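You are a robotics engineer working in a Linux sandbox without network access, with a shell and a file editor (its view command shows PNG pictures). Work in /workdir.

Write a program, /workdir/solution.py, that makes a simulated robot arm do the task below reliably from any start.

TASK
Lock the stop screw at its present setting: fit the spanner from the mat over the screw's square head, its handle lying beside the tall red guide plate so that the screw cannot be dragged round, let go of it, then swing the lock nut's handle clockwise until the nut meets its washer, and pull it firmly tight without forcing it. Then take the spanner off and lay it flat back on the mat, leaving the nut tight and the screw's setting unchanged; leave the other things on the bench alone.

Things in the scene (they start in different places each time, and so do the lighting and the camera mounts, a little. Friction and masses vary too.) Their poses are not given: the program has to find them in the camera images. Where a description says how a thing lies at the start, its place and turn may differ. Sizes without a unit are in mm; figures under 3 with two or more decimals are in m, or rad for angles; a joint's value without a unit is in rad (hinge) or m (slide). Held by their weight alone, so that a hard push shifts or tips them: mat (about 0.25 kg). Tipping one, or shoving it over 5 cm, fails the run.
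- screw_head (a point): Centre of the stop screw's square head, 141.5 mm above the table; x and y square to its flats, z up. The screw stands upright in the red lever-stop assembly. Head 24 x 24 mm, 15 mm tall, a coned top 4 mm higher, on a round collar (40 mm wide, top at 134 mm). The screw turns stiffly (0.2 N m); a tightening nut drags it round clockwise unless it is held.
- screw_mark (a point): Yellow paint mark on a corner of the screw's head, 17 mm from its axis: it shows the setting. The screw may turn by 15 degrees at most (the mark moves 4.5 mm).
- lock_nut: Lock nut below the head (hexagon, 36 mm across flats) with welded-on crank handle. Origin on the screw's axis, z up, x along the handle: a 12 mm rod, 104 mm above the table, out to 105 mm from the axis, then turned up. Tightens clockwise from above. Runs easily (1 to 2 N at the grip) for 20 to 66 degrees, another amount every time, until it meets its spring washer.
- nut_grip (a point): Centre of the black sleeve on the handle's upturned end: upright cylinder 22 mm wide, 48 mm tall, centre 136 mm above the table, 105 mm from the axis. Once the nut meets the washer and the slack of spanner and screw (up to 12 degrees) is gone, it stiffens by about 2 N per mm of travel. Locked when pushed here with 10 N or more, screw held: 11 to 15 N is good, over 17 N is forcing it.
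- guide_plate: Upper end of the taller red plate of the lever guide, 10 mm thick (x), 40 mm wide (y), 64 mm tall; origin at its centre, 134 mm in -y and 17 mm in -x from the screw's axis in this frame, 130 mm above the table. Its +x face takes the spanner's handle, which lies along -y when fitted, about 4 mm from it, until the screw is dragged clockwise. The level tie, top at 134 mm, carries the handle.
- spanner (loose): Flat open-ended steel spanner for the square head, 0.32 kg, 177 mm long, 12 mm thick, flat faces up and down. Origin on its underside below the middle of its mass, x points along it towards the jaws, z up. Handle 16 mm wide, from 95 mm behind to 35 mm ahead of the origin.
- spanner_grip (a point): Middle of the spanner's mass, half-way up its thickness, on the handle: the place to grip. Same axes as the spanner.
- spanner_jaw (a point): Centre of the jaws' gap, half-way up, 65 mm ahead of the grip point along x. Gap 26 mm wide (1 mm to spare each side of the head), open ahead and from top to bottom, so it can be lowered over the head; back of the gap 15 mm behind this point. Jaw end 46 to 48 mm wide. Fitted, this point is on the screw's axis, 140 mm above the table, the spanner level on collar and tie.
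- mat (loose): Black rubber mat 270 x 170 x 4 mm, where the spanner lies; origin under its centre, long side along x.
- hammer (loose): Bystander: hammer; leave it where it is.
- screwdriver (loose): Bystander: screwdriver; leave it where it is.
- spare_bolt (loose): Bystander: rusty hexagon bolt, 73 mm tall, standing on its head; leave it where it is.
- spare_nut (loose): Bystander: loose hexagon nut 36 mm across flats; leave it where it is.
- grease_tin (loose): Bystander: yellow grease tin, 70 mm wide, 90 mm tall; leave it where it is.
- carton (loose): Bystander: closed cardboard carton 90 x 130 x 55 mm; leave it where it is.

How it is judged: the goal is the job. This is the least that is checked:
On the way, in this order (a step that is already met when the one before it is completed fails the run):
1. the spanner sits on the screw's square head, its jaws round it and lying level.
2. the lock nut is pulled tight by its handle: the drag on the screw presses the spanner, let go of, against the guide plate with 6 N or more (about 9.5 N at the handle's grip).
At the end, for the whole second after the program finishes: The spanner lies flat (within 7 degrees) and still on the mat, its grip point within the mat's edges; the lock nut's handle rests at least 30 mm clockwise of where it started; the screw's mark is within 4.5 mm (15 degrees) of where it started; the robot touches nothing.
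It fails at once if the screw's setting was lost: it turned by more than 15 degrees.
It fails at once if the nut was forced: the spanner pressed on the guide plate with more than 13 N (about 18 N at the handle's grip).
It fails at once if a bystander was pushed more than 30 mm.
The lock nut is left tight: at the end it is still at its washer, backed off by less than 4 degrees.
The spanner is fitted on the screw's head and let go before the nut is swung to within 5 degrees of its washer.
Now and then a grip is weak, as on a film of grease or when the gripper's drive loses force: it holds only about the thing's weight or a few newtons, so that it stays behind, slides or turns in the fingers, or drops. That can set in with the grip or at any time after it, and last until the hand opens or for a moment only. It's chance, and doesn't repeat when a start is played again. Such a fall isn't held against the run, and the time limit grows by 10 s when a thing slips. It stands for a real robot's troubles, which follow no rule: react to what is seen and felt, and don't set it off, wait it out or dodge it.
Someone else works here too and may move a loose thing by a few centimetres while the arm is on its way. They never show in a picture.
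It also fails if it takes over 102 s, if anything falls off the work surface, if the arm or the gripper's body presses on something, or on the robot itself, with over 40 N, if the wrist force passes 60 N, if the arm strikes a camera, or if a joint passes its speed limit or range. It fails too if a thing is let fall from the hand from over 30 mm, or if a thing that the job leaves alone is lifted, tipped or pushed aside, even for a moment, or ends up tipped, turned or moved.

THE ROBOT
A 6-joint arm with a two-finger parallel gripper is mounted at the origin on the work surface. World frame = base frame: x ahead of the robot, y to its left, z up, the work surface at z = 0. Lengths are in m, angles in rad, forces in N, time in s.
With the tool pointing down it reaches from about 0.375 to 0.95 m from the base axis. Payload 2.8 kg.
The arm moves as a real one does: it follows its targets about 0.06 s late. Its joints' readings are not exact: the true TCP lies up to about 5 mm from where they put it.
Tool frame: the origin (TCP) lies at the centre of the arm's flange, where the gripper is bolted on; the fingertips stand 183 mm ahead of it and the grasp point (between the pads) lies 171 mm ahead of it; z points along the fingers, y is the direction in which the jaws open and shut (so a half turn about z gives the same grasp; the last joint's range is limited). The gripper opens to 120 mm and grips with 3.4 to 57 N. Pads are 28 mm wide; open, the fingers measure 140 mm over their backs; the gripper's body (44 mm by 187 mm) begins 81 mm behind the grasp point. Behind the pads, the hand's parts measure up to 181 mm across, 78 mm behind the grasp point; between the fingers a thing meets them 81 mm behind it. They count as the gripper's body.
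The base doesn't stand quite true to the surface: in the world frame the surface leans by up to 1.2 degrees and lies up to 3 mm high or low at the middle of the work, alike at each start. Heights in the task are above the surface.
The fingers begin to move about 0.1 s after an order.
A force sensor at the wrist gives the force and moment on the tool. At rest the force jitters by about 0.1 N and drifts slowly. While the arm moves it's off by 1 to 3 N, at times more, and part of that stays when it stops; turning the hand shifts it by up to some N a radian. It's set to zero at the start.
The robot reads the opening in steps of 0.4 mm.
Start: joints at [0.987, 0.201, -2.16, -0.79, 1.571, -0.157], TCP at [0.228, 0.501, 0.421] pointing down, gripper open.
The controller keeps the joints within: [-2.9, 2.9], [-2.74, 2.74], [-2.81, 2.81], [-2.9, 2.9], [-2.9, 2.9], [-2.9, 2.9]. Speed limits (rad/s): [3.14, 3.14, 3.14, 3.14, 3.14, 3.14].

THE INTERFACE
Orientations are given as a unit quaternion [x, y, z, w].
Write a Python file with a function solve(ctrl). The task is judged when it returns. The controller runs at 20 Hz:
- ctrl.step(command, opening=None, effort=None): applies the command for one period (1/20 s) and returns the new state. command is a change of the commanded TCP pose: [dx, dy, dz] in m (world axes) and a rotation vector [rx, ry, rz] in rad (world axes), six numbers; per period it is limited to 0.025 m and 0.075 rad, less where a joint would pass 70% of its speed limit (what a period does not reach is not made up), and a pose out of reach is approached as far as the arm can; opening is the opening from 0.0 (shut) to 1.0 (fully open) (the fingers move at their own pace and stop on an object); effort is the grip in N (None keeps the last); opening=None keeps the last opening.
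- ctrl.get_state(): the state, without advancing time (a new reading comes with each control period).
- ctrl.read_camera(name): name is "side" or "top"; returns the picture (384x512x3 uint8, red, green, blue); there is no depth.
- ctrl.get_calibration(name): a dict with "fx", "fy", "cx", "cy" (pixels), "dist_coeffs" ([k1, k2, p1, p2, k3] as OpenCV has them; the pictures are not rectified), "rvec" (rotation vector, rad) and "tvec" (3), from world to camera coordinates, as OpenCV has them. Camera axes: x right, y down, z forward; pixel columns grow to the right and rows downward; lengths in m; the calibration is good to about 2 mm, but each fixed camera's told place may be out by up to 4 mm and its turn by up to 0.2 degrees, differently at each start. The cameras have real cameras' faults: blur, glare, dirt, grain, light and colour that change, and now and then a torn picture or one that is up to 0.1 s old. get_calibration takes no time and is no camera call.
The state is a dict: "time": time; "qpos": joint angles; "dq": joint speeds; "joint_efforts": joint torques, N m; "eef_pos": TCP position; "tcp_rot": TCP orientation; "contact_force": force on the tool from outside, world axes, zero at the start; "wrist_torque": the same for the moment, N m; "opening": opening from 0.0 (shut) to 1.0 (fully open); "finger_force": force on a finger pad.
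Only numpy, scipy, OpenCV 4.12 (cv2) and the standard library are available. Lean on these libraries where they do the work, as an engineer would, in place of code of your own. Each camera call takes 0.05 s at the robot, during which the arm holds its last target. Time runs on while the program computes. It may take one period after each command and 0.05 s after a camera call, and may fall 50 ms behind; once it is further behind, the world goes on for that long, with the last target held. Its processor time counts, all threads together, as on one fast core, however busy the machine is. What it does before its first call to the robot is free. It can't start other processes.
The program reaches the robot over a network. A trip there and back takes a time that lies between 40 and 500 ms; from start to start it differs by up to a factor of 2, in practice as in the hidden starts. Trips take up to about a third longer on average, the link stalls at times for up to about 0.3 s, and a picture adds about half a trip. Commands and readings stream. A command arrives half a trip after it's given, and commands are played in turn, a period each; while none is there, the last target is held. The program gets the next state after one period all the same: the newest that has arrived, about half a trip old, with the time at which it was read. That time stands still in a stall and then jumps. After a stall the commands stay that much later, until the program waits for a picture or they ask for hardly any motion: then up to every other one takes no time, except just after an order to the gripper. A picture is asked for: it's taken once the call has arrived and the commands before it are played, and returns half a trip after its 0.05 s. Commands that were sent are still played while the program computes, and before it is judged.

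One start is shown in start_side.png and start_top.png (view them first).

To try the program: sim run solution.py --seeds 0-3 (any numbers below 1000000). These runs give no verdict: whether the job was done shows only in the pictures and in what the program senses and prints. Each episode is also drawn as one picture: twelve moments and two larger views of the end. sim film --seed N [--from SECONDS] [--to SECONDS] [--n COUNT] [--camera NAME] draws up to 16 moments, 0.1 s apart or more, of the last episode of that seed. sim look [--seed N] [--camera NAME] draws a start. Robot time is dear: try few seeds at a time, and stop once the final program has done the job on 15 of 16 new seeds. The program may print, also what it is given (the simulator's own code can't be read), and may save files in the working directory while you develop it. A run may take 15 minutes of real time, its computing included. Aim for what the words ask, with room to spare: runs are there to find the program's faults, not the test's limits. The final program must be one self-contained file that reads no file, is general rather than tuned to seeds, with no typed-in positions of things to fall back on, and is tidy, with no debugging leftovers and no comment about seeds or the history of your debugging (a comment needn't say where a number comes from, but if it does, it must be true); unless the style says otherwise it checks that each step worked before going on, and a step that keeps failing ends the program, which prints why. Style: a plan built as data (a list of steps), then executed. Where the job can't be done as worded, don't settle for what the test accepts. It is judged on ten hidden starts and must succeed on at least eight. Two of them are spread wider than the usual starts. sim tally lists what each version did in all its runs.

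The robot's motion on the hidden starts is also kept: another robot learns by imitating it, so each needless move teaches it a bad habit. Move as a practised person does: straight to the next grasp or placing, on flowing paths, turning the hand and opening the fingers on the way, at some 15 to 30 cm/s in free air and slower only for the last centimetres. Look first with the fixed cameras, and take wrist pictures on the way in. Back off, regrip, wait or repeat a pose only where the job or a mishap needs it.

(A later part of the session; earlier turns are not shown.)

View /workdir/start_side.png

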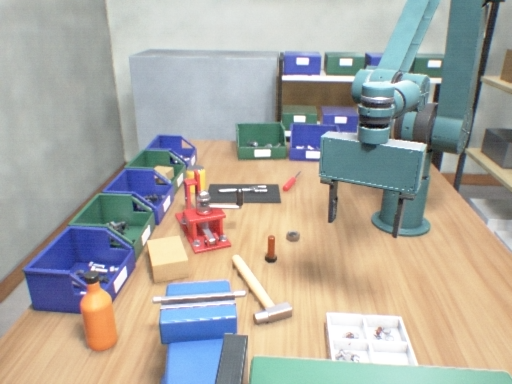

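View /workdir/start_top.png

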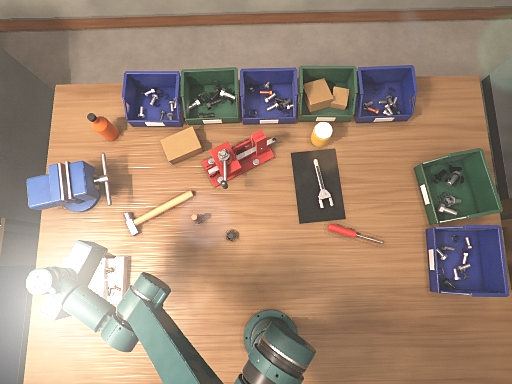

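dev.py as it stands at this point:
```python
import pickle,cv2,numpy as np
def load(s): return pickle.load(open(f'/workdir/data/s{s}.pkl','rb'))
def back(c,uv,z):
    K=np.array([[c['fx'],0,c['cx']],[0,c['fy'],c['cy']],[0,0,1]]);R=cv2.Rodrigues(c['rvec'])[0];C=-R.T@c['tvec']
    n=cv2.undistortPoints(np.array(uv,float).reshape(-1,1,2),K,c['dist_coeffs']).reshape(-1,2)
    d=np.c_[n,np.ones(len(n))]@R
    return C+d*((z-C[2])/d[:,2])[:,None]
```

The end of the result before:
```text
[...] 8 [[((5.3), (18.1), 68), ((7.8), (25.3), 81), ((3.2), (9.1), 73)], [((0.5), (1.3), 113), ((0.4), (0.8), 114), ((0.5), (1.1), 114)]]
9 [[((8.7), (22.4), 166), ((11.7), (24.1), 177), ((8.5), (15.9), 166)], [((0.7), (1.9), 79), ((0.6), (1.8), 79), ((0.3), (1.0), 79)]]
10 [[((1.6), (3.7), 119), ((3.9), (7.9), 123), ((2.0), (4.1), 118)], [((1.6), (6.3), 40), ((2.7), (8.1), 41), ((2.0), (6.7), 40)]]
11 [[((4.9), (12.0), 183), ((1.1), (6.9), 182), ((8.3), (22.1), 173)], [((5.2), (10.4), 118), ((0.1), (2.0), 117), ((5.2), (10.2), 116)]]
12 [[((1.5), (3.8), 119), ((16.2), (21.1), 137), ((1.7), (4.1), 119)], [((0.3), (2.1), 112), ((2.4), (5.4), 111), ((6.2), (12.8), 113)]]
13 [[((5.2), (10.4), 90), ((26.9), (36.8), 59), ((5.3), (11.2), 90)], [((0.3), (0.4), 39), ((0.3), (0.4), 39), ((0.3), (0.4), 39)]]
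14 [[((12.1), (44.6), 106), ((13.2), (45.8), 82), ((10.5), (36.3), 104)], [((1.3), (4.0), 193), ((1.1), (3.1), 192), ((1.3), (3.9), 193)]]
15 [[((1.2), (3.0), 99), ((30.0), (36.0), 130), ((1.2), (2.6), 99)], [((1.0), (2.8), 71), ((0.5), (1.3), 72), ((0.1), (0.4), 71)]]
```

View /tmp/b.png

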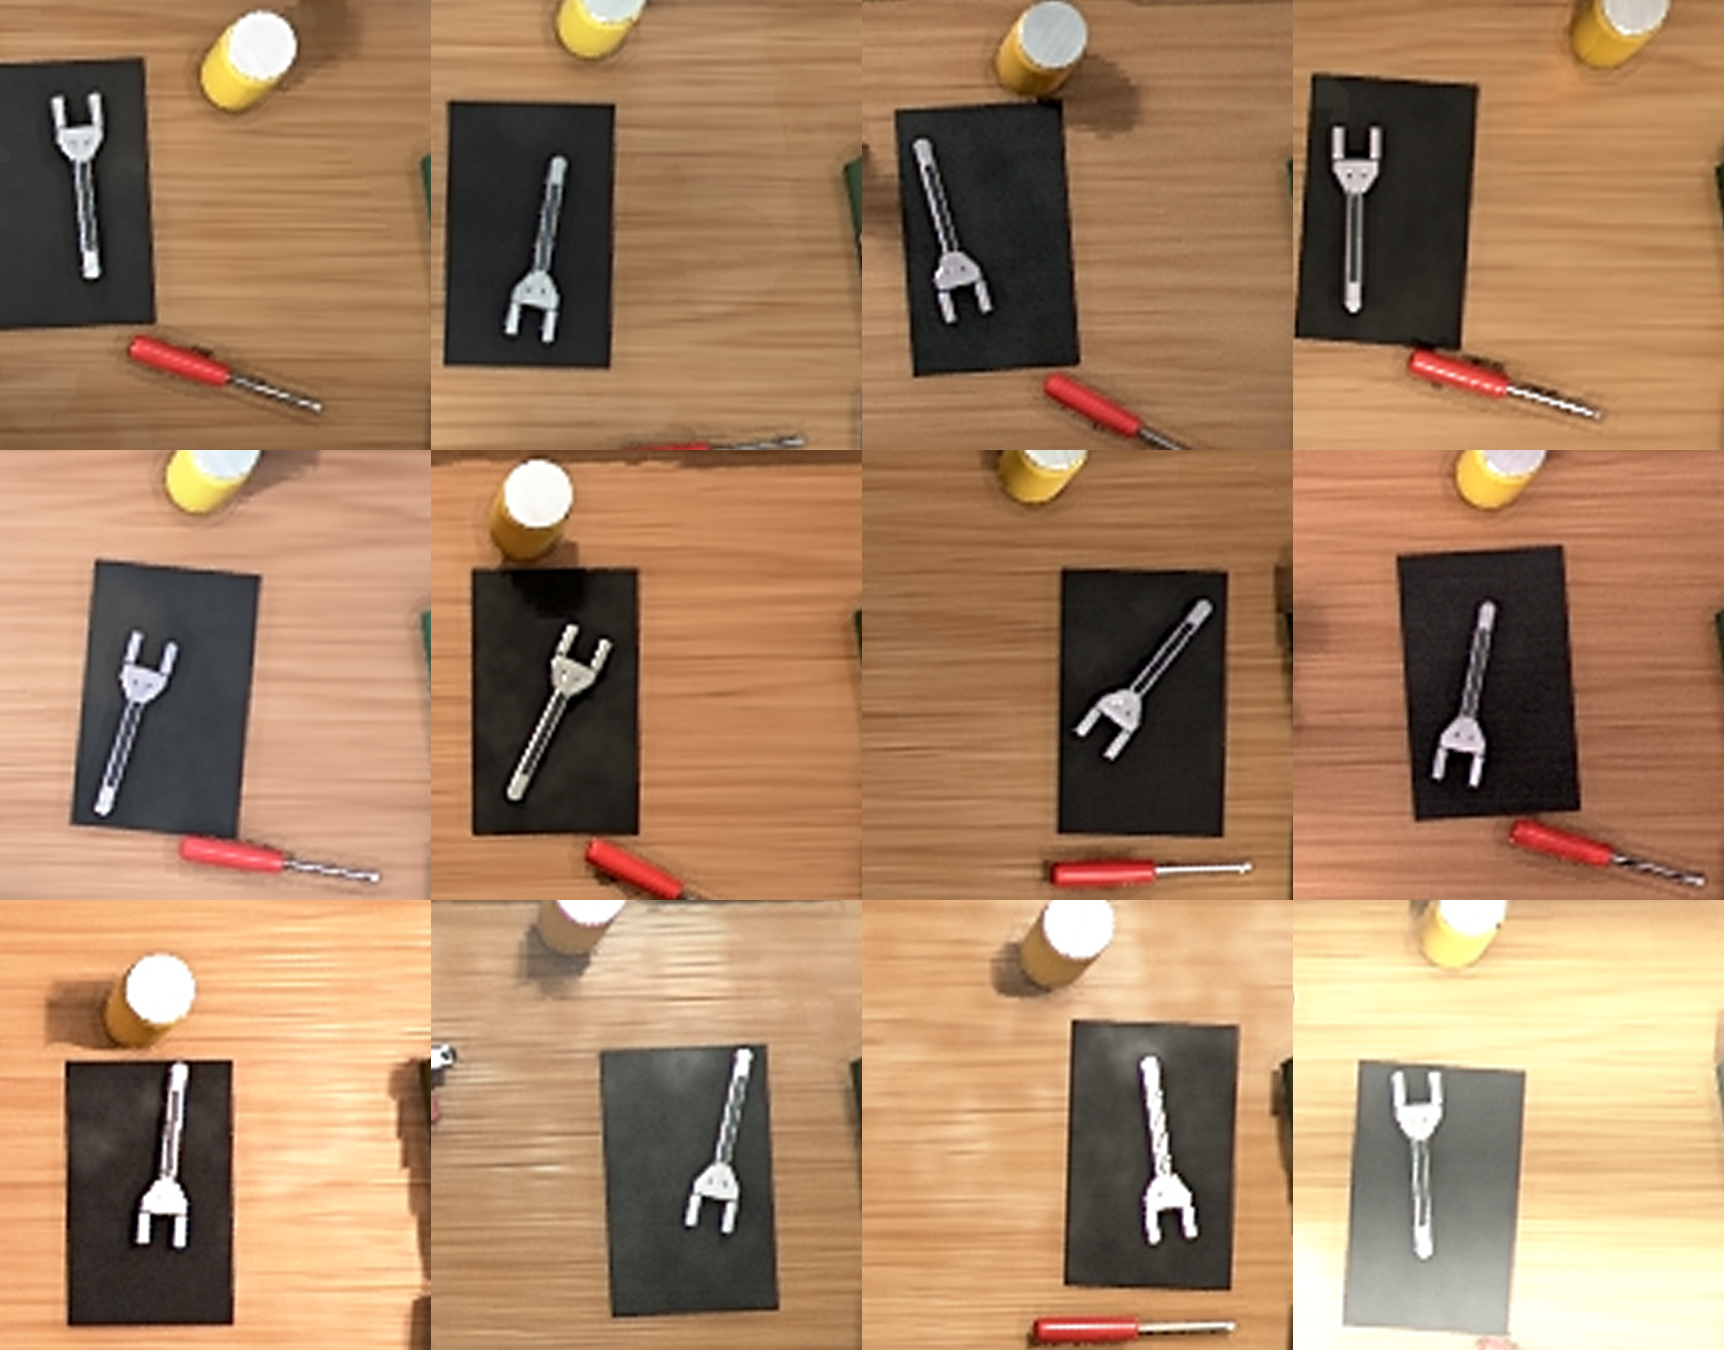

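```bash
cd /workdir; cat > part_vision.py <<'E'
"""Lock the stop screw: fit the spanner, tighten the lock nut, put the spanner back.

The cameras place things to a few millimetres; the rest is done by touch. Positions are in the
bench frame (the world frame set true to the work surface), in metres.
"""
import graphlib
from collections import deque, namedtuple

import cv2
import numpy as np
from scipy.interpolate import BSpline
from scipy.optimize import least_squares
from scipy.spatial.transform import Rotation

MM = 1e-3
DT = 0.05
UP = np.array([0.0, 0.0, 1.0])

# The work surface in the world frame, which is alike at each start.
BENCH_TURN = Rotation.from_rotvec([0.0074, 0.002, 0.0])
BENCH_ORIGIN = np.array([0.0, 0.0, 0.0002])
WORK_CENTRE, WORK_REACH = np.array([0.55, 0.0]), np.array([0.27, 0.52])   # where to search

Pose = namedtuple("Pose", "xy yaw")


class Failure(Exception):
    """A step did not work."""


def wrap(angle, period=2 * np.pi):
    return (angle + period / 2) % period - period / 2


def heading(yaw):
    return np.array([np.cos(yaw), np.sin(yaw), 0.0])


def place(pose, points):
    """Points given in the frame of `pose`, in the bench frame."""
    c, s = np.cos(pose.yaw), np.sin(pose.yaw)
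    return np.asarray(points, float) @ [[c, s, 0], [-s, c, 0], [0, 0, 1]] + [*pose.xy, 0]


# ---------------------------------------------------------------------------- shapes (mm)

def box(x0, x1, y0, y1, z0, z1):
    return np.array([(x, y, z) for x in (x0, x1) for y in (y0, y1) for z in (z0, z1)]) * MM


def post(x, y, radius, z0, z1):
    return np.array([(x + radius * np.cos(a), y + radius * np.sin(a), z)
                     for a in np.arange(12) * np.pi / 6 for z in (z0, z1)]) * MM


# Convex parts of the lever stop round the screw's axis, with their redness.
STOP_PARTS = [
    (box(-55, 55, -173.5, 81, 0, 10.5), 1),           # base
    (box(-54.5, 54.5, -37, 37, 70.5, 84), 1),         # bridge
    (box(20, 44, -34.5, 34.5, 10.5, 70.5), 1),
    (box(-44, -20, -34.5, 34.5, 10.5, 70.5), 1),
    (box(-22, -12, -154, -114, 10.5, 162), 1),        # tall guide plate
    (box(12, 22, -154, -114, 10.5, 124.5), 1),        # short guide plate
    (box(-12, 22, -154, -114, 124.5, 134), 1),        # tie
    (box(20, 40, -114, -37, 10.5, 43), 1),            # rib
    (box(-8.5, 8.5, -195, 76, 25, 31), 0),            # lever
    (box(12, 14, 43, 81, 10.5, 46), 1),               # lever's lugs
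    (box(-14, -12, 43, 81, 10.5, 46), 1),
    (post(0, 0, 21, 84, 104), 1),                     # boss
    (post(0, 0, 19, 104, 112), 0),                    # nut, shank, collar, head
    (post(0, 0, 12, 112, 128), 0),
    (post(0, 0, 20, 128, 134), 0),
    (box(-12, 12, -12, 12, 134, 151), 0),
] + [(post(x, y, 12.3, 10.5, 13.2), 0) for x in (-41, 41) for y in (-100, 46)]   # bolts
CRANK_PARTS = [box(18, 105, -5, 5, 99, 109), post(105, 0, 11, 112, 160)]

# Flat shapes as (outline, brightness against their surroundings).
SPANNER_SHAPE = [
    ([(-95, -8), (18, -8), (36, -22), (50, -23), (82, -23), (82, -13), (50, -13), (50, 13),
      (82, 13), (82, 23), (50, 23), (36, 22), (18, 8), (-95, 8)], 1.0),
    ([(-68, -3), (15, -3), (15, 3), (-68, 3)], 0.4),
]
MAT_SHAPE = [([(-135, -85), (135, -85), (135, 85), (-135, 85)], -1.0)]


# ---------------------------------------------------------------------------- vision

class Camera:
    def __init__(self, ctrl, name):
        cal = ctrl.get_calibration(name)
        self.ctrl, self.name = ctrl, name
        self.matrix = np.array([[cal["fx"], 0, cal["cx"]], [0, cal["fy"], cal["cy"]], [0, 0, 1]])
        self.dist = np.asarray(cal["dist_coeffs"], float)
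        turn = Rotation.from_rotvec(np.array(cal["rvec"], float))
        self.turn, self.tvec = turn * BENCH_TURN, turn.apply(BENCH_ORIGIN) + cal["tvec"]
        self.rvec = self.turn.as_rotvec()
        self.centre = -self.turn.inv().apply(self.tvec)

    def picture(self, count=1):
        """Median of `count` pictures brought to one exposure, against grain and tearing."""
        shots = [self.ctrl.read_camera(self.name).astype(np.float32) for _ in range(count)]
        shots = [shot * (128 / shot.mean()) for shot in shots]
        return np.median(shots, axis=0)

    def project(self, points):
        return cv2.projectPoints(points, self.rvec, self.tvec, self.matrix, self.dist)[0][:, 0]

    def plan_view(self, image, centre, reach, height, cell):
        """The image laid on a level plane (columns along x, rows along y), and its first cell."""
        cells = np.ceil(np.broadcast_to(reach, 2) / cell / 4).astype(int) * 2
        corner = centre - (2 * cells - 0.5) * cell
        x, y = np.meshgrid(*(centre[i] + (np.arange(-cells[i] // 2 - 1, cells[i] // 2 + 1) + 0.5)
                             * 4 * cell for i in range(2)))
        coarse = self.project(np.c_[x.ravel(), y.ravel(), np.full(x.size, height)])
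        grid = cv2.resize(coarse.reshape(*x.shape, 2).astype(np.float32), None, fx=4, fy=4)
        return cv2.remap(image, grid[4:-4, 4:-4], None, cv2.INTER_LINEAR), corner


def redness(image):
    """High on red paint and near zero on wood, steel and rubber, in any light."""
    r, g, b = cv2.split(cv2.GaussianBlur(image, (0, 0), 0.6))
    return np.minimum(r - 2 * g + b, 2 * (r - b)) / (r + 10)


def match_shape(camera, image, shape, height, centre, reach, yaws, cell):
    """Best pose of a flat shape within `reach` of `centre`, and its correlation."""
    radius = max(np.linalg.norm(outline, axis=1).max() for outline, _ in shape) * MM
    half, rim = int((radius + 14 * MM) / cell), 2 * int(12 * MM / cell) + 1
    view, corner = camera.plan_view(image, centre, reach + half * cell, height, cell)
    best = (-1.0, None)
    for yaw in yaws:
        fine = np.zeros((4 * (2 * half + 1),) * 2, np.float32)
        for outline, level in shape:
            points = place(Pose((0, 0), yaw), np.pad(outline, ((0, 0), (0, 1))) * MM)[:, :2]
            cv2.fillPoly(fine, [np.int32((points / cell + half + 0.5) * 4)], level)
        template = cv2.resize(fine, None, fx=0.25, fy=0.25, interpolation=cv2.INTER_AREA)
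        mask = cv2.dilate(np.uint8(template != 0),
                          cv2.getStructuringElement(cv2.MORPH_ELLIPSE, (rim, rim)))
        template = cv2.GaussianBlur(template, (0, 0), 2 * MM / cell)
        scores = cv2.matchTemplate(view, template, cv2.TM_CCOEFF_NORMED, mask=mask)
        _, score, _, at = cv2.minMaxLoc(np.where(np.abs(scores) < 1, scores, 0))
        if score > best[0]:
            best = (score, Pose(corner + (np.array(at) + half) * cell, yaw))
    return best


def find_mat(camera, image):
    red = np.ascontiguousarray(image[..., 0])
    _, pose = match_shape(camera, red, MAT_SHAPE, 4 * MM, WORK_CENTRE, WORK_REACH,
                          np.radians(np.arange(-90, 90, 10)), 10 * MM)
    score, pose = match_shape(camera, red, MAT_SHAPE, 4 * MM, pose.xy, 15 * MM,
                              pose.yaw + np.radians(np.arange(-6, 7, 2)), 4 * MM)
    if score < 0.5:
        raise Failure("the mat is not to be seen")
    return pose, score


def find_spanner(camera, image, centre, reach, height=14 * MM):
    """Steel stands out from rubber, wood and red paint alike in the blue channel."""
    blue = np.ascontiguousarray(image[..., 2])
    _, pose = match_shape(camera, blue, SPANNER_SHAPE, height, centre, reach,
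                          np.radians(np.arange(0, 360, 8)), 4 * MM)
    return match_shape(camera, blue, SPANNER_SHAPE, height, pose.xy, 8 * MM,
                       pose.yaw + np.radians(np.arange(-5, 6)), 1.5 * MM)


class StopView:
    """Compares one camera's red paint with a drawing of the lever stop near a guessed pose."""

    SUPERSAMPLE = 5

    def __init__(self, camera, red, pose):
        self.camera = camera
        self.parts = self.back_to_front(place(Pose((0, 0), -pose.yaw),
                                              camera.centre - [*pose.xy, 0]))
        pixels = camera.project(place(pose, np.vstack([part for part, _ in self.parts])))
        self.low = np.maximum(pixels.min(0).astype(int) - 6, 0)
        high = pixels.max(0).astype(int) + 7
        seen = red[self.low[1]:high[1], self.low[0]:high[0]]
        self.size = np.array(seen.shape[::-1])
        drawn = self.draw(pose, 0.0)
        self.near = cv2.dilate(np.uint8(drawn > 0.3), np.ones((9, 9))) > 0
        plain = np.median(seen[self.near & (drawn < 0.05)])
        paint = np.percentile(seen[drawn > 0.9], 35)
        self.seen = np.clip((seen - plain) / max(paint - plain, 0.05), 0, 1)

    @staticmethod
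    def back_to_front(eye):
        low, high = (np.array([end(part, axis=0) for part, _ in STOP_PARTS])
                     for end in (np.min, np.max))
        apart = high[:, None] <= low[None] + MM
        beyond = eye > high[:, None]
        behind = (apart & beyond).any(2) | (apart & ~beyond).any(2).T
        hides = {j: np.flatnonzero(column) for j, column in enumerate((behind & ~behind.T).T)}
        try:
            order = list(graphlib.TopologicalSorter(hides).static_order())
        except graphlib.CycleError:
            order = np.argsort(high[:, 2])
        return [STOP_PARTS[i] for i in order]

    def draw(self, pose, crank, shift=0.0):
        parts = self.parts + [(place(Pose((0, 0), crank), part), 0) for part in CRANK_PARTS]
        pixels = self.camera.project(place(pose, np.vstack([part for part, _ in parts])) + shift)
        pixels = np.int32(((pixels - self.low + 0.5) * self.SUPERSAMPLE - 0.5) * 16)
        canvas = np.zeros(self.size[::-1] * self.SUPERSAMPLE, np.uint8)
        ends = np.cumsum([len(part) for part, _ in parts])[:-1]
        for corners, (_, red) in zip(np.split(pixels, ends), parts):
            cv2.fillConvexPoly(canvas, cv2.convexHull(corners), 255 * red, shift=4)
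        drawn = cv2.resize(canvas, self.size, interpolation=cv2.INTER_AREA)
        return cv2.GaussianBlur(drawn.astype(np.float32) / 255, (0, 0), 1.0)

    def misfit(self, pose, crank, shift=0.0):
        return (self.draw(pose, crank, shift) - self.seen)[self.near]


def refine(misfit, guess, steps):
    """Robust least squares, with slopes taken over `steps` to bridge the drawing's raster."""
    def slopes(p):
        return np.transpose([(misfit(p + d) - misfit(p - d)) / (2 * d.sum())
                             for d in np.diag(steps)])
    return least_squares(misfit, guess, slopes, x_scale=np.multiply(steps, 10), loss="cauchy",
                         f_scale=0.3, ftol=1e-3, max_nfev=8).x


def find_stop(top, top_image, side, side_image):
    """Pose of the lever stop (origin on the screw's axis) and the crank's angle within it."""
    top_red, side_red = redness(top_image), redness(side_image)
    cell = 4 * MM
    view, corner = top.plan_view(top_red, WORK_CENTRE, WORK_REACH, 50 * MM, cell)
    view = cv2.GaussianBlur(view - np.median(view), (0, 0), 1.5)
    _, labels, stats, _ = cv2.connectedComponentsWithStats(
        np.uint8(view > 0.5 * np.percentile(view, 98.5)))
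    blob = corner + np.argwhere(labels == 1 + np.argmax(stats[1:, cv2.CC_STAT_AREA]))[:, ::-1] * cell
    middle, axes = cv2.PCACompute(blob, None)
    guesses = [Pose(middle[0] + 44 * MM * y, np.arctan2(-y[0], y[1])) for y in (axes[0], -axes[0])]
    pose = min(guesses, key=lambda p: np.mean(StopView(top, top_red, p).misfit(p, 0.0) ** 2))

    above = StopView(top, top_red, pose)
    p = refine(lambda p: above.misfit(Pose(p[:2], p[2]), 0.0), [*pose.xy, pose.yaw], [MM, MM, 0.01])
    pose = Pose(p[:2], p[2])
    above, beside = StopView(top, top_red, pose), StopView(side, side_red, pose)
    crank = min(np.radians(np.arange(0, 360, 4)), key=lambda a: np.sum(above.misfit(pose, a) ** 2))

    # The side camera may see it all shifted across its line of sight: the calibrations differ.
    across = np.cross(UP, place(pose, [0, 0, 0]) - side.centre)
    across /= np.linalg.norm(across)

    def misfit(p):
        at = Pose(p[:2], p[2])
        return np.r_[above.misfit(at, p[3]), beside.misfit(at, p[3], p[4] * across + p[5] * UP)]

    p = refine(misfit, [*p, crank, 0, 0], [MM, MM, 0.008, 0.02, MM, MM])
    error = np.mean(above.misfit(Pose(p[:2], p[2]), p[3]) ** 2)
    if error > 0.07:
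        raise Failure("the lever stop is not to be seen")
    return Pose(p[:2] + 0.5 * np.clip(p[4], -12 * MM, 12 * MM) * across[:2], p[2]), p[3], error, p[4:]
E
cat > tv.py <<'E'
import time,sys;from dev import load;from part_vision import *
cv2.setNumThreads(0);np.set_printoptions(precision=1,suppress=True)
class C:
    def __init__(s,d):s.d=d;s.i=0
    def get_calibration(s,n):return s.d['cal'][n]
    def read_camera(s,n):s.i+=1;return s.d[n][s.i%len(s.d[n])]
av=[]
for s in range(16):
  for n in (3,1):
    c=C(load(s));top,side=Camera(c,'top'),Camera(c,'side');t0=time.process_time();a,b=top.picture(n),side.picture(n)
    t=time.process_time();st,cr,e,sh=find_stop(top,a,side,b);t1=time.process_time();m,ms=find_mat(top,a);t2=time.process_time();sc,sp=find_spanner(top,a,m.xy,.13);t3=time.process_time()
    print(s,st.xy*1e3,np.degrees([st.yaw,cr]),'%.3f'%e,sh*1e3,'mat',m.xy*1e3,np.degrees([m.yaw]),'%.2f'%ms,'sp',sp.xy*1e3,np.degrees([sp.yaw]),'%.2f'%sc,np.array([t-t0,t1-t,t2-t1,t3-t2])*1e3)
    if n==3:
      X,Y=np.meshgrid(np.arange(-110,100,.2),np.arange(-40,40,.2));av.append(cv2.remap(a,top.project(place(sp,np.c_[X.ravel(),Y.ravel(),np.full(X.size,14)]*MM)).reshape(*X.shape,2).astype('f4'),None,cv2.INTER_CUBIC))
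im=np.mean(av,0).clip(0,255).astype('u1').copy()
for o,_ in SPANNER_SHAPE:cv2.polylines(im,[np.int32((np.array(o)+[110,40])*5)],True,(0,0,255))
cv2.imwrite('/tmp/a.png',im)
E
OMP_NUM_THREADS=1 OPENBLAS_NUM_THREADS=1 python3 tv.py
```

View /tmp/a.png

```text
0 [591.8 209.8] [ 13.3 113.8] 0.020 [-6.2 -4. ] mat [ 557. -187.] [2.] 0.80 sp [ 571.8 -202.7] [5.] 0.92 [ 56.  103.6  72.7 184.6]
0 [591.8 209.7] [ 13.3 113.8] 0.020 [-6.2 -4.1] mat [ 557. -187.] [2.] 0.80 sp [ 571.8 -202.7] [5.] 0.92 [  2.5  99.   70.5 186.3]
1 [488.1 194.6] [ 12.9 142.5] 0.005 [0.8 2.8] mat [ 517. -219.] [-2.] 0.84 sp [ 494.2 -230.7] [170.] 0.93 [ 36.  101.4  72.2 180.5]
1 [488.1 194.6] [ 12.9 142.8] 0.005 [0.8 2.8] mat [ 517. -219.] [-2.] 0.84 sp [ 494.2 -230.7] [170.] 0.93 [  2.7  94.5  70.6 188.8]
2 [555.  -12.3] [-21.9 143. ] 0.008 [ 2.6 -4.9] mat [ 463. -307.] [-6.] 0.85 sp [ 453.8 -315.2] [323.] 0.90 [ 37.5  85.7  67.3 183.1]
2 [555.  -12.4] [-21.8 142.7] 0.009 [ 2.4 -5. ] mat [ 463. -307.] [-6.] 0.84 sp [ 453.8 -315.2] [323.] 0.89 [  3.   96.2  69.8 184.3]
3 [609.1  92.5] [  0.  138.3] 0.007 [-0.6  0.9] mat [ 513. -247.] [4.] 0.81 sp [ 514.2 -204.2] [195.] 0.91 [ 42.2  89.2  72.6 201.4]
3 [609.1  92.5] [ -0.  138.4] 0.008 [-0.6  0.8] mat [ 513. -247.] [4.] 0.81 sp [ 514.2 -204.2] [195.] 0.91 [  2.9 103.2  80.5 194.2]
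4 [475.1 141.9] [ -2.1 136.3] 0.005 [ 4.4 -4.4] mat [ 539. -213.] [-4.] 0.84 sp [ 539.2 -180.7] [-1.] 0.91 [ 39.2  81.4  77.1 196. ]
4 [475.3 141.7] [ -2.2 136.5] 0.006 [ 4.7 -4.9] mat [ 539. -213.] [-4.] 0.84 sp [ 539.2 -180.7] [-1.] 0.91 [  3.1 109.2  73.8 190.9]
5 [465.7 204.6] [-13.4 127.5] 0.017 [ 2.3 -1.1] mat [ 503. -287.] [-6.] 0.87 sp [ 481.7 -249.8] [343.] 0.91 [ 42.  104.4  78.7 192.7]
5 [465.7 204.7] [-13.4 127.5] 0.017 [ 2.4 -1.1] mat [ 503. -287.] [-6.] 0.88 sp [ 481.7 -249.8] [343.] 0.91 [  2.7 108.7  73.4 196.7]
6 [648.7 144.4] [-16.7 142.4] 0.011 [1.  0.8] mat [ 561. -281.] [-2.] 0.76 sp [ 535.8 -279.8] [220.] 0.91 [ 39.7  89.4  78.3 196.7]
6 [648.9 144.2] [-16.9 142.7] 0.015 [1.  0.9] mat [ 561. -281.] [-2.] 0.76 sp [ 535.8 -279.8] [220.] 0.90 [  3.4  88.7  72.5 184.5]
7 [587.2 160.4] [  7.5 160.9] 0.020 [ 4.  -0.6] mat [ 499. -247.] [0.] 0.82 sp [ 492.2 -242.8] [334.] 0.90 [ 35.8  95.7  70.8 178.2]
7 [587.1 160.4] [  7.5 160.8] 0.022 [ 4.2 -0.7] mat [ 499. -247.] [0.] 0.83 sp [ 492.2 -242.8] [334.] 0.90 [  3.5 102.3  72.1 179.6]
8 [587.1 201.9] [ 24.4 127.6] 0.010 [-3.3  3.1] mat [ 501. -403.] [-2.] 0.81 sp [ 519.7 -403.2] [141.] 0.91 [ 40.8 107.4  70.5 183.7]
8 [587.1 201.7] [ 24.5 127.2] 0.009 [-3.2  3. ] mat [ 501. -403.] [-2.] 0.83 sp [ 519.7 -403.2] [141.] 0.91 [  3.3 100.7  70.7 191.4]
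9 [639.8 194.7] [ 17.4 127.4] 0.013 [-1.6 -8.3] mat [ 611. -247.] [2.] 0.85 sp [ 605.8 -260.3] [354.] 0.90 [ 39.1  96.1  75.6 182.2]
9 [639.8 194.5] [ 17.4 127.8] 0.022 [-1.4 -8.5] mat [ 611. -247.] [2.] 0.83 sp [ 605.8 -260.3] [354.] 0.90 [  2.9 104.1  73.9 186.2]
10 [565.5  67.9] [-28.4 131.7] 0.007 [-1. -5.] mat [ 517. -317.] [4.] 0.82 sp [ 499.8 -296.7] [169.] 0.93 [ 35.5  94.8  74.9 182.7]
10 [565.5  68. ] [-28.4 131.6] 0.007 [-0.9 -5.1] mat [ 517. -317.] [4.] 0.82 sp [ 499.8 -296.7] [169.] 0.93 [  2.8  93.2  71.9 179.1]
11 [639.3  86.3] [  4.  149.3] 0.020 [7.6 2.7] mat [ 457. -263.] [-4.] 0.76 sp [ 494.2 -247.3] [2.] 0.85 [ 29.8  74.2  71.  176.2]
11 [639.5  86.2] [  4.  149.4] 0.020 [7.6 2.7] mat [ 457. -263.] [-4.] 0.75 sp [ 494.2 -247.3] [2.] 0.85 [  3.6  90.4  71.6 184.9]
12 [526.5 102.6] [ 40.4 113.1] 0.009 [ 3.8 -0.5] mat [ 457. -273.] [0.] 0.83 sp [ 487.7 -289.3] [174.] 0.94 [ 36.6 109.7  76.4 191.1]
12 [526.5 102.7] [ 40.3 113.4] 0.009 [ 3.8 -0.4] mat [ 457. -273.] [0.] 0.84 sp [ 487.7 -289.3] [174.] 0.94 [  2.7 117.6  73.4 183.1]
13 [541. 231.] [ -7.9 145.6] 0.015 [-3.5  0.3] mat [ 517. -243.] [4.] 0.78 sp [ 519.7 -252.3] [169.] 0.91 [ 40.2  93.8  73.8 183.4]
13 [541.  230.7] [ -7.8 145.3] 0.017 [-3.4  0.2] mat [ 517. -243.] [4.] 0.77 sp [ 519.7 -252.3] [169.] 0.91 [  2.7  96.1  69.9 174.9]
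14 [533.9  52.6] [ 17.2 133.1] 0.012 [1.4 1.8] mat [ 471. -379.] [2.] 0.78 sp [ 503.2 -413.8] [168.] 0.91 [ 35.6  79.2  66.  173. ]
14 [533.8  52.8] [ 17.1 133.5] 0.014 [1.7 1.9] mat [ 471. -379.] [4.] 0.75 sp [ 503.2 -413.8] [168.] 0.88 [  3.   95.4  67.5 170.8]
15 [535.7 221.8] [  6.1 127.5] 0.007 [-2.7 -1.5] mat [ 497. -413.] [-2.] 0.75 sp [ 494.2 -419.8] [188.] 0.92 [ 37.8  86.6  64.5 174.1]
15 [535.7 221.8] [  6.1 126.8] 0.007 [-2.7 -1.5] mat [ 497. -413.] [-2.] 0.81 sp [ 492.7 -419.8] [188.] 0.92 [  2.7  77.   69.5 178. ]
```

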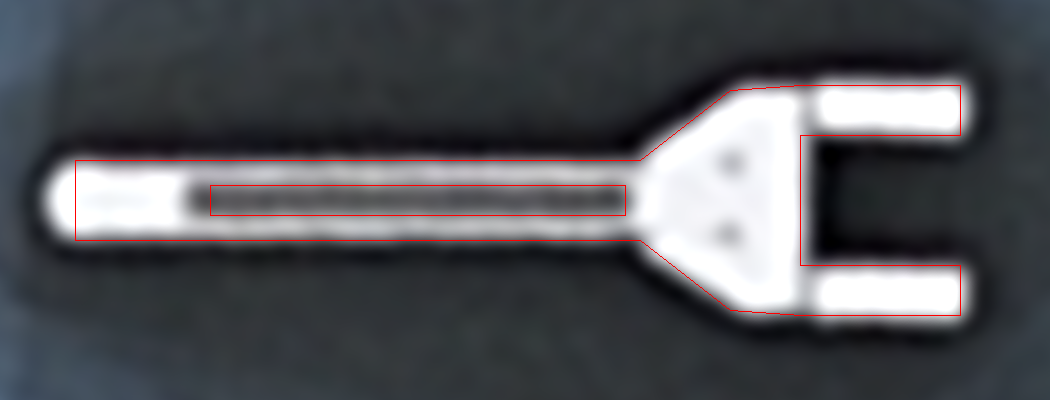

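```bash
cd /workdir; python3 - <<'E'
s=open('part_vision.py').read()
s=s.replace("""    ([(-95, -8), (18, -8), (36, -22), (50, -23), (82, -23), (82, -13), (50, -13), (50, 13),
      (82, 13), (82, 23), (50, 23), (36, 22), (18, 8), (-95, 8)], 1.0),
    ([(-68, -3), (15, -3), (15, 3), (-68, 3)], 0.4),""","""    ([(-103, 0), (-98, -8), (16, -8), (34, -22), (50, -23), (82, -23), (82, -13), (50, -13),
      (50, 13), (82, 13), (82, 23), (50, 23), (34, 22), (16, 8), (-98, 8)], 1.0),
    ([(-74, -3), (14, -3), (14, 3), (-74, 3)], 0.4),""")
open('part_vision.py','w').write(s)
E
cat > part_arm.py <<'E'


# ---------------------------------------------------------------------------- arm

FINGER_LENGTH = 183 * MM
FULL_OPENING = 120 * MM
FREE_SPEED, ACCELERATION, TURN_SPEED = 0.28, 0.7, 1.3


def rounded(points, radius=0.07):
    """A polyline with its corners rounded, as closely spaced points and their distances."""
    points = np.array(points, float)
    points = points[np.r_[True, np.linalg.norm(np.diff(points, axis=0), axis=1) > 1e-5]]
    path, u = [points[:1]], np.linspace(0, 1, 40)[:, None]
    for before, corner, after in zip(points, points[1:], points[2:]):
        a, b = (corner + (end - corner) * min(0.499, radius / np.linalg.norm(end - corner))
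                for end in (before, after))
        path.append((1 - u) ** 2 * a + 2 * u * (1 - u) * corner + u ** 2 * b)
    path = np.vstack(path + [points[-1:] + 1e-6])
    along = np.r_[0, np.cumsum(np.linalg.norm(np.diff(path, axis=0), axis=1))]
    even = np.linspace(0, along[-1], 200)
    return make_interp_spline(along, path, k=1)(even), even


class Arm:
    """Commands the fingertips' position and the hand's yaw, the hand square to the bench."""

    def __init__(self, ctrl):
        self.ctrl = ctrl
        self.read(ctrl.get_state())
        self.tcp = np.array(self.state["eef_pos"])
        self.turn = Rotation.from_quat(self.state["tcp_rot"])
        ahead = (BENCH_TURN.inv() * self.turn).apply([1, 0, 0])
        self.goal, self.yaw, self.speed = self.tip, np.arctan2(ahead[1], ahead[0]), 0.0

    def read(self, state):
        self.state = state
        tip = state["eef_pos"] + Rotation.from_quat(state["tcp_rot"]).apply(FINGER_LENGTH * UP)
        self.tip, self.force, self.moment = BENCH_TURN.inv().apply(
            [tip - BENCH_ORIGIN, state["contact_force"], state["wrist_torque"]])
        self.gap = state["opening"] * FULL_OPENING

    def step(self, goal, yaw=None, gap=None, effort=None):
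        self.speed = np.linalg.norm(goal - self.goal) / DT
        self.goal, self.yaw = np.array(goal), self.yaw if yaw is None else yaw
        tcp = BENCH_TURN.apply(self.goal + FINGER_LENGTH * UP) + BENCH_ORIGIN
        turn = BENCH_TURN * Rotation.from_euler("xz", [np.pi, self.yaw])
        command = np.r_[tcp - self.tcp, (turn * self.turn.inv()).as_rotvec()]
        self.tcp, self.turn = tcp, turn
        self.read(self.ctrl.step(command, None if gap is None else gap / FULL_OPENING, effort))

    def wait(self, seconds):
        for _ in range(round(seconds / DT)):
            self.step(self.goal)

    def travel(self, points, yaw=None, turning=(0.0, 1.0), gap=None, end_speed=0.0, watch=None):
        """Flow through `points`, turning to `yaw` over the `turning` share of the way."""
        path, along = rounded([self.goal, *points])
        ds = along[1]
        u = np.clip((along / along[-1] - turning[0]) / (turning[1] - turning[0]), 0, 1)
        yaws = self.yaw + (0 if yaw is None else yaw - self.yaw) * u * u * (3 - 2 * u)
        bend = np.linalg.norm(np.gradient(np.gradient(path, ds, axis=0), ds, axis=0), axis=1)
        speed = np.minimum.reduce([np.full(len(u), FREE_SPEED),
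                                   np.sqrt(2 * ACCELERATION / (bend + 1e-6)),
                                   TURN_SPEED / (np.abs(np.gradient(yaws, ds)) + 1e-6)])
        speed[0], speed[-1] = min(self.speed, 0.03), end_speed
        speed = np.sqrt(np.min(speed ** 2 + 2 * ACCELERATION * np.abs(along - along[:, None]), 1))
        times = np.r_[0, np.cumsum(2 * ds / (speed[1:] + speed[:-1]))]
        ticks = np.linspace(0, times[-1], int(times[-1] / DT) + 2)[1:]
        for *goal, angle in make_interp_spline(times, np.c_[path, yaws], k=1)(ticks):
            self.step(np.array(goal), angle, gap)
            gap = None
            if watch:
                watch()
E
sed -i 's/import BSpline/import make_interp_spline/' part_vision.py
cat > part_exp.py <<'E'

import pickle
class Log:
    def __init__(s,c):s.c=c;s.L=[];s.I=[];s.M=[];s.arm=None
    def __getattr__(s,n):return getattr(s.c,n)
    def step(s,*a,**k):
        st=s.c.step(*a,**k);s.L.append(dict(st,goal=s.arm.goal,yaw=s.arm.yaw));return st
    def read_camera(s,n):
        im=s.c.read_camera(n);s.I.append((len(s.L),n,im));return im
    def mark(s,m):
        s.M.append((len(s.L),m));s.save()
    def save(s):
        k=int(abs(s.c.get_calibration('top')['tvec'][0])*1e7)
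        pickle.dump((s.L,s.I,s.M,{n:s.c.get_calibration(n) for n in('top','side')}),open('/workdir/data/log_%d.pkl'%k,'wb'));return k
def solve(c):
    np.set_printoptions(precision=2,suppress=True)
    ctrl=Log(c);arm=ctrl.arm=Arm(ctrl);top,side=Camera(ctrl,'top'),Camera(ctrl,'side')
    a,b=top.picture(1),side.picture(1)
    stop,crank,_,sh=find_stop(top,a,side,b);mat,_=find_mat(top,a);_,sp=find_spanner(top,a,mat.xy,.13)
    print('KEY',ctrl.save(),stop,crank,sp,sh)
    def feel(d,dist,F,v):
        hist=[]
        for i in range(int(dist/v/DT)):
            arm.step(arm.goal+d*v*DT);hist.append(arm.force)
            if i>=6 and (np.mean(hist[3:6],0)-arm.force)@d>F:return True
    g=place(sp,[-.006,0,0]);yaw=wrap(sp.yaw,np.pi);flip=sp.yaw-yaw
    arm.travel([g+.2*UP+(arm.goal-g)*[.2,.2,0],g+.1*UP,g+.05*UP],yaw,(0,.8),gap=.07)
    top.picture();side.picture()
    arm.travel([g+.014*UP],end_speed=.012);feel(-UP,.02,2.5,.012);print('mat z',arm.tip[2]*1e3);ctrl.mark('mat')
    zm=arm.tip[2];arm.travel([arm.goal*[1,1,0]+(zm+.0015)*UP]);arm.step(arm.goal,gap=0,effort=50);arm.wait(1.2);print('gap',arm.gap*1e3);ctrl.mark('grip')
    yaw=arm.yaw+wrap(stop.yaw+np.pi/2-flip-arm.yaw);h=place(stop,[0,-.078,0]);X=heading(stop.yaw);Y=heading(stop.yaw+np.pi/2)
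    arm.travel([g+.2*UP,h+.2*UP,h+.172*UP],yaw,(.2,.85));arm.wait(.4);ctrl.mark('hover');top.picture();side.picture()
    def loc():return (arm.tip-h)@np.c_[X,Y,UP]*1e3
    print('hover',loc(),arm.gap)
    arm.wait(.3);f0=arm.force;m0=arm.moment
    for tr in range(5):
        feel(-UP,.045,2.5,.008);arm.wait(.5);ctrl.mark('down')
        f=(arm.force-f0);m=arm.moment-m0+np.cross(.183*UP,f)
        print('down',loc(),'F',f@np.c_[X,Y,UP],'M',m@np.c_[X,Y,UP]*1e3,'arm',np.array([-m@Y,m@X])/f[2]*1e3)
        side.picture()
        if loc()[2]<141:break
        sg=np.sign(-m@Y);arm.travel([arm.goal+.004*UP]);arm.travel([arm.goal+sg*.002*X])
    else:ctrl.save();return
    arm.travel([arm.goal+.003*UP]);arm.wait(.3);o=arm.goal
    for n,d in(('+x',X),('-x',-X),('+y',Y)):
        feel(d,.02,2,.003 if n!='+y' else .008);print(n,loc());ctrl.mark(n)
        if n=='+x':xp=arm.tip;arm.travel([arm.goal-.0015*X])
        if n=='-x':arm.travel([arm.goal+.0018*X])
        arm.wait(.3)
    ctrl.save()
E
cat part_vision.py part_arm.py part_exp.py > exp.py; sim run exp.py --seeds 0-2
```

```text
seed 0: ran (24.35 s, 0.32 s of it while the program computed)
  peaks (forces smoothed over 0.04 s; joint_speed as a share of its limit): {'wrist_N': 31.96, 'joint_speed': 0.32}
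  printed:
    KEY 18144 Pose(xy=array([0.59, 0.21]), yaw=np.float64(0.23145909227355793)) 1.9863011843521314 Pose(xy=array([ 0.57, -0.2 ]), yaw=np.float64(0.08726646259971647)) [-0.01 -0.  ]
    mat z 4.089342294680369
    gap 15.68454363757495
    hover [  1.37   1.64 173.93] 0.01568454363757495
    down [ -0.5    0.88 147.75] F [-0.12 -0.36  0.04] M [22.48 36.11  1.98] arm [-858.39  534.32]
    down [ -0.81   1.01 136.18] F [-8.36  1.31 12.36] M [  3.84 217.85 -11.7 ] arm [-17.63   0.31]
    +x [  0.58   0.87 136.23]
    -x [  0.65   0.88 136.22]
    +y [  0.64   0.89 136.22]
seed 1: ran (26.73 s, 0.33 s of it while the program computed)
  peaks (forces smoothed over 0.04 s; joint_speed as a share of its limit): {'wrist_N': 30.93, 'joint_speed': 0.57}
  printed:
    KEY 214879 Pose(xy=array([0.49, 0.19]), yaw=np.float64(0.2257950335766831)) 2.4851103758369266 Pose(xy=array([ 0.49, -0.23]), yaw=np.float64(2.9670597283903604)) [0. 0.]
    mat z 3.995640079465998
    gap 15.68454363757495
    hover [  0.25  -0.05 174.06] 0.01568454363757495
    down [  0.65  -0.93 148.96] F [2.67 0.01 0.64] M [  -8.28 -161.15 -182.03] arm [250.05 -12.85]
    down [  0.32  -0.68 148.63] F [ 5.67 -0.06  1.91] M [  93.69 -333.48 -387.25] arm [174.2   48.94]
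    down [  3.53  -0.62 144.12] F [-5.84  0.33  2.16] M [ 87.27 130.77 336.14] arm [-60.44  40.33]
    down [  2.95  -0.14 144.16] F [-0.69 -0.18  0.03] M [ 35.72 -50.41  24.17] arm [1491.08 1056.52]
    down [  3.51  -0.58 139.77] F [-6.21  0.09  2.36] M [152.75 147.86 364.07] arm [-62.65  64.72]
    +x [  3.63  -0.57 139.91]
    -x [  3.5   -0.59 140.25]
    +y [  3.46  -0.85 142.21]
seed 2: ran (26.44 s, 0.33 s of it while the program computed)
  peaks (forces smoothed over 0.04 s; joint_speed as a share of its limit): {'wrist_N': 49.14, 'joint_speed': 0.39}
  printed:
    KEY 91214 Pose(xy=array([ 0.56, -0.01]), yaw=np.float64(-0.3812783202395181)) 2.497627988290013 Pose(xy=array([ 0.45, -0.32]), yaw=np.float64(5.6374134839416845)) [ 0. -0.]
    mat z 3.9784108569641257
    gap 15.68454363757495
    hover [  0.4    1.8  174.45] 0.01568454363757495
    down [  1.07   1.35 152.36] F [-3.94 -1.96  8.87] M [523.87 188.95 292.69] arm [-21.29  59.03]
    down [ -0.44   1.1  149.38] F [-3.68 -2.6   9.19] M [559.15 224.46 286.02] arm [-24.42  60.82]
    down [ -3.27   1.31 135.72] F [-21.54  -0.16  29.61] M [-455.14  518.98 -149.63] arm [-17.53 -15.37]
    +x [ -3.29   1.31 135.73]
    -x [ -3.3    1.33 135.72]
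    +y [ -3.33   1.33 135.73]
seed 0 drawn, picture: /workdir/pics/film_20_0.png
seed 1 drawn, picture: /workdir/pics/film_20_1.png
seed 2 drawn, picture: /workdir/pics/film_20_2.png
3 run
```

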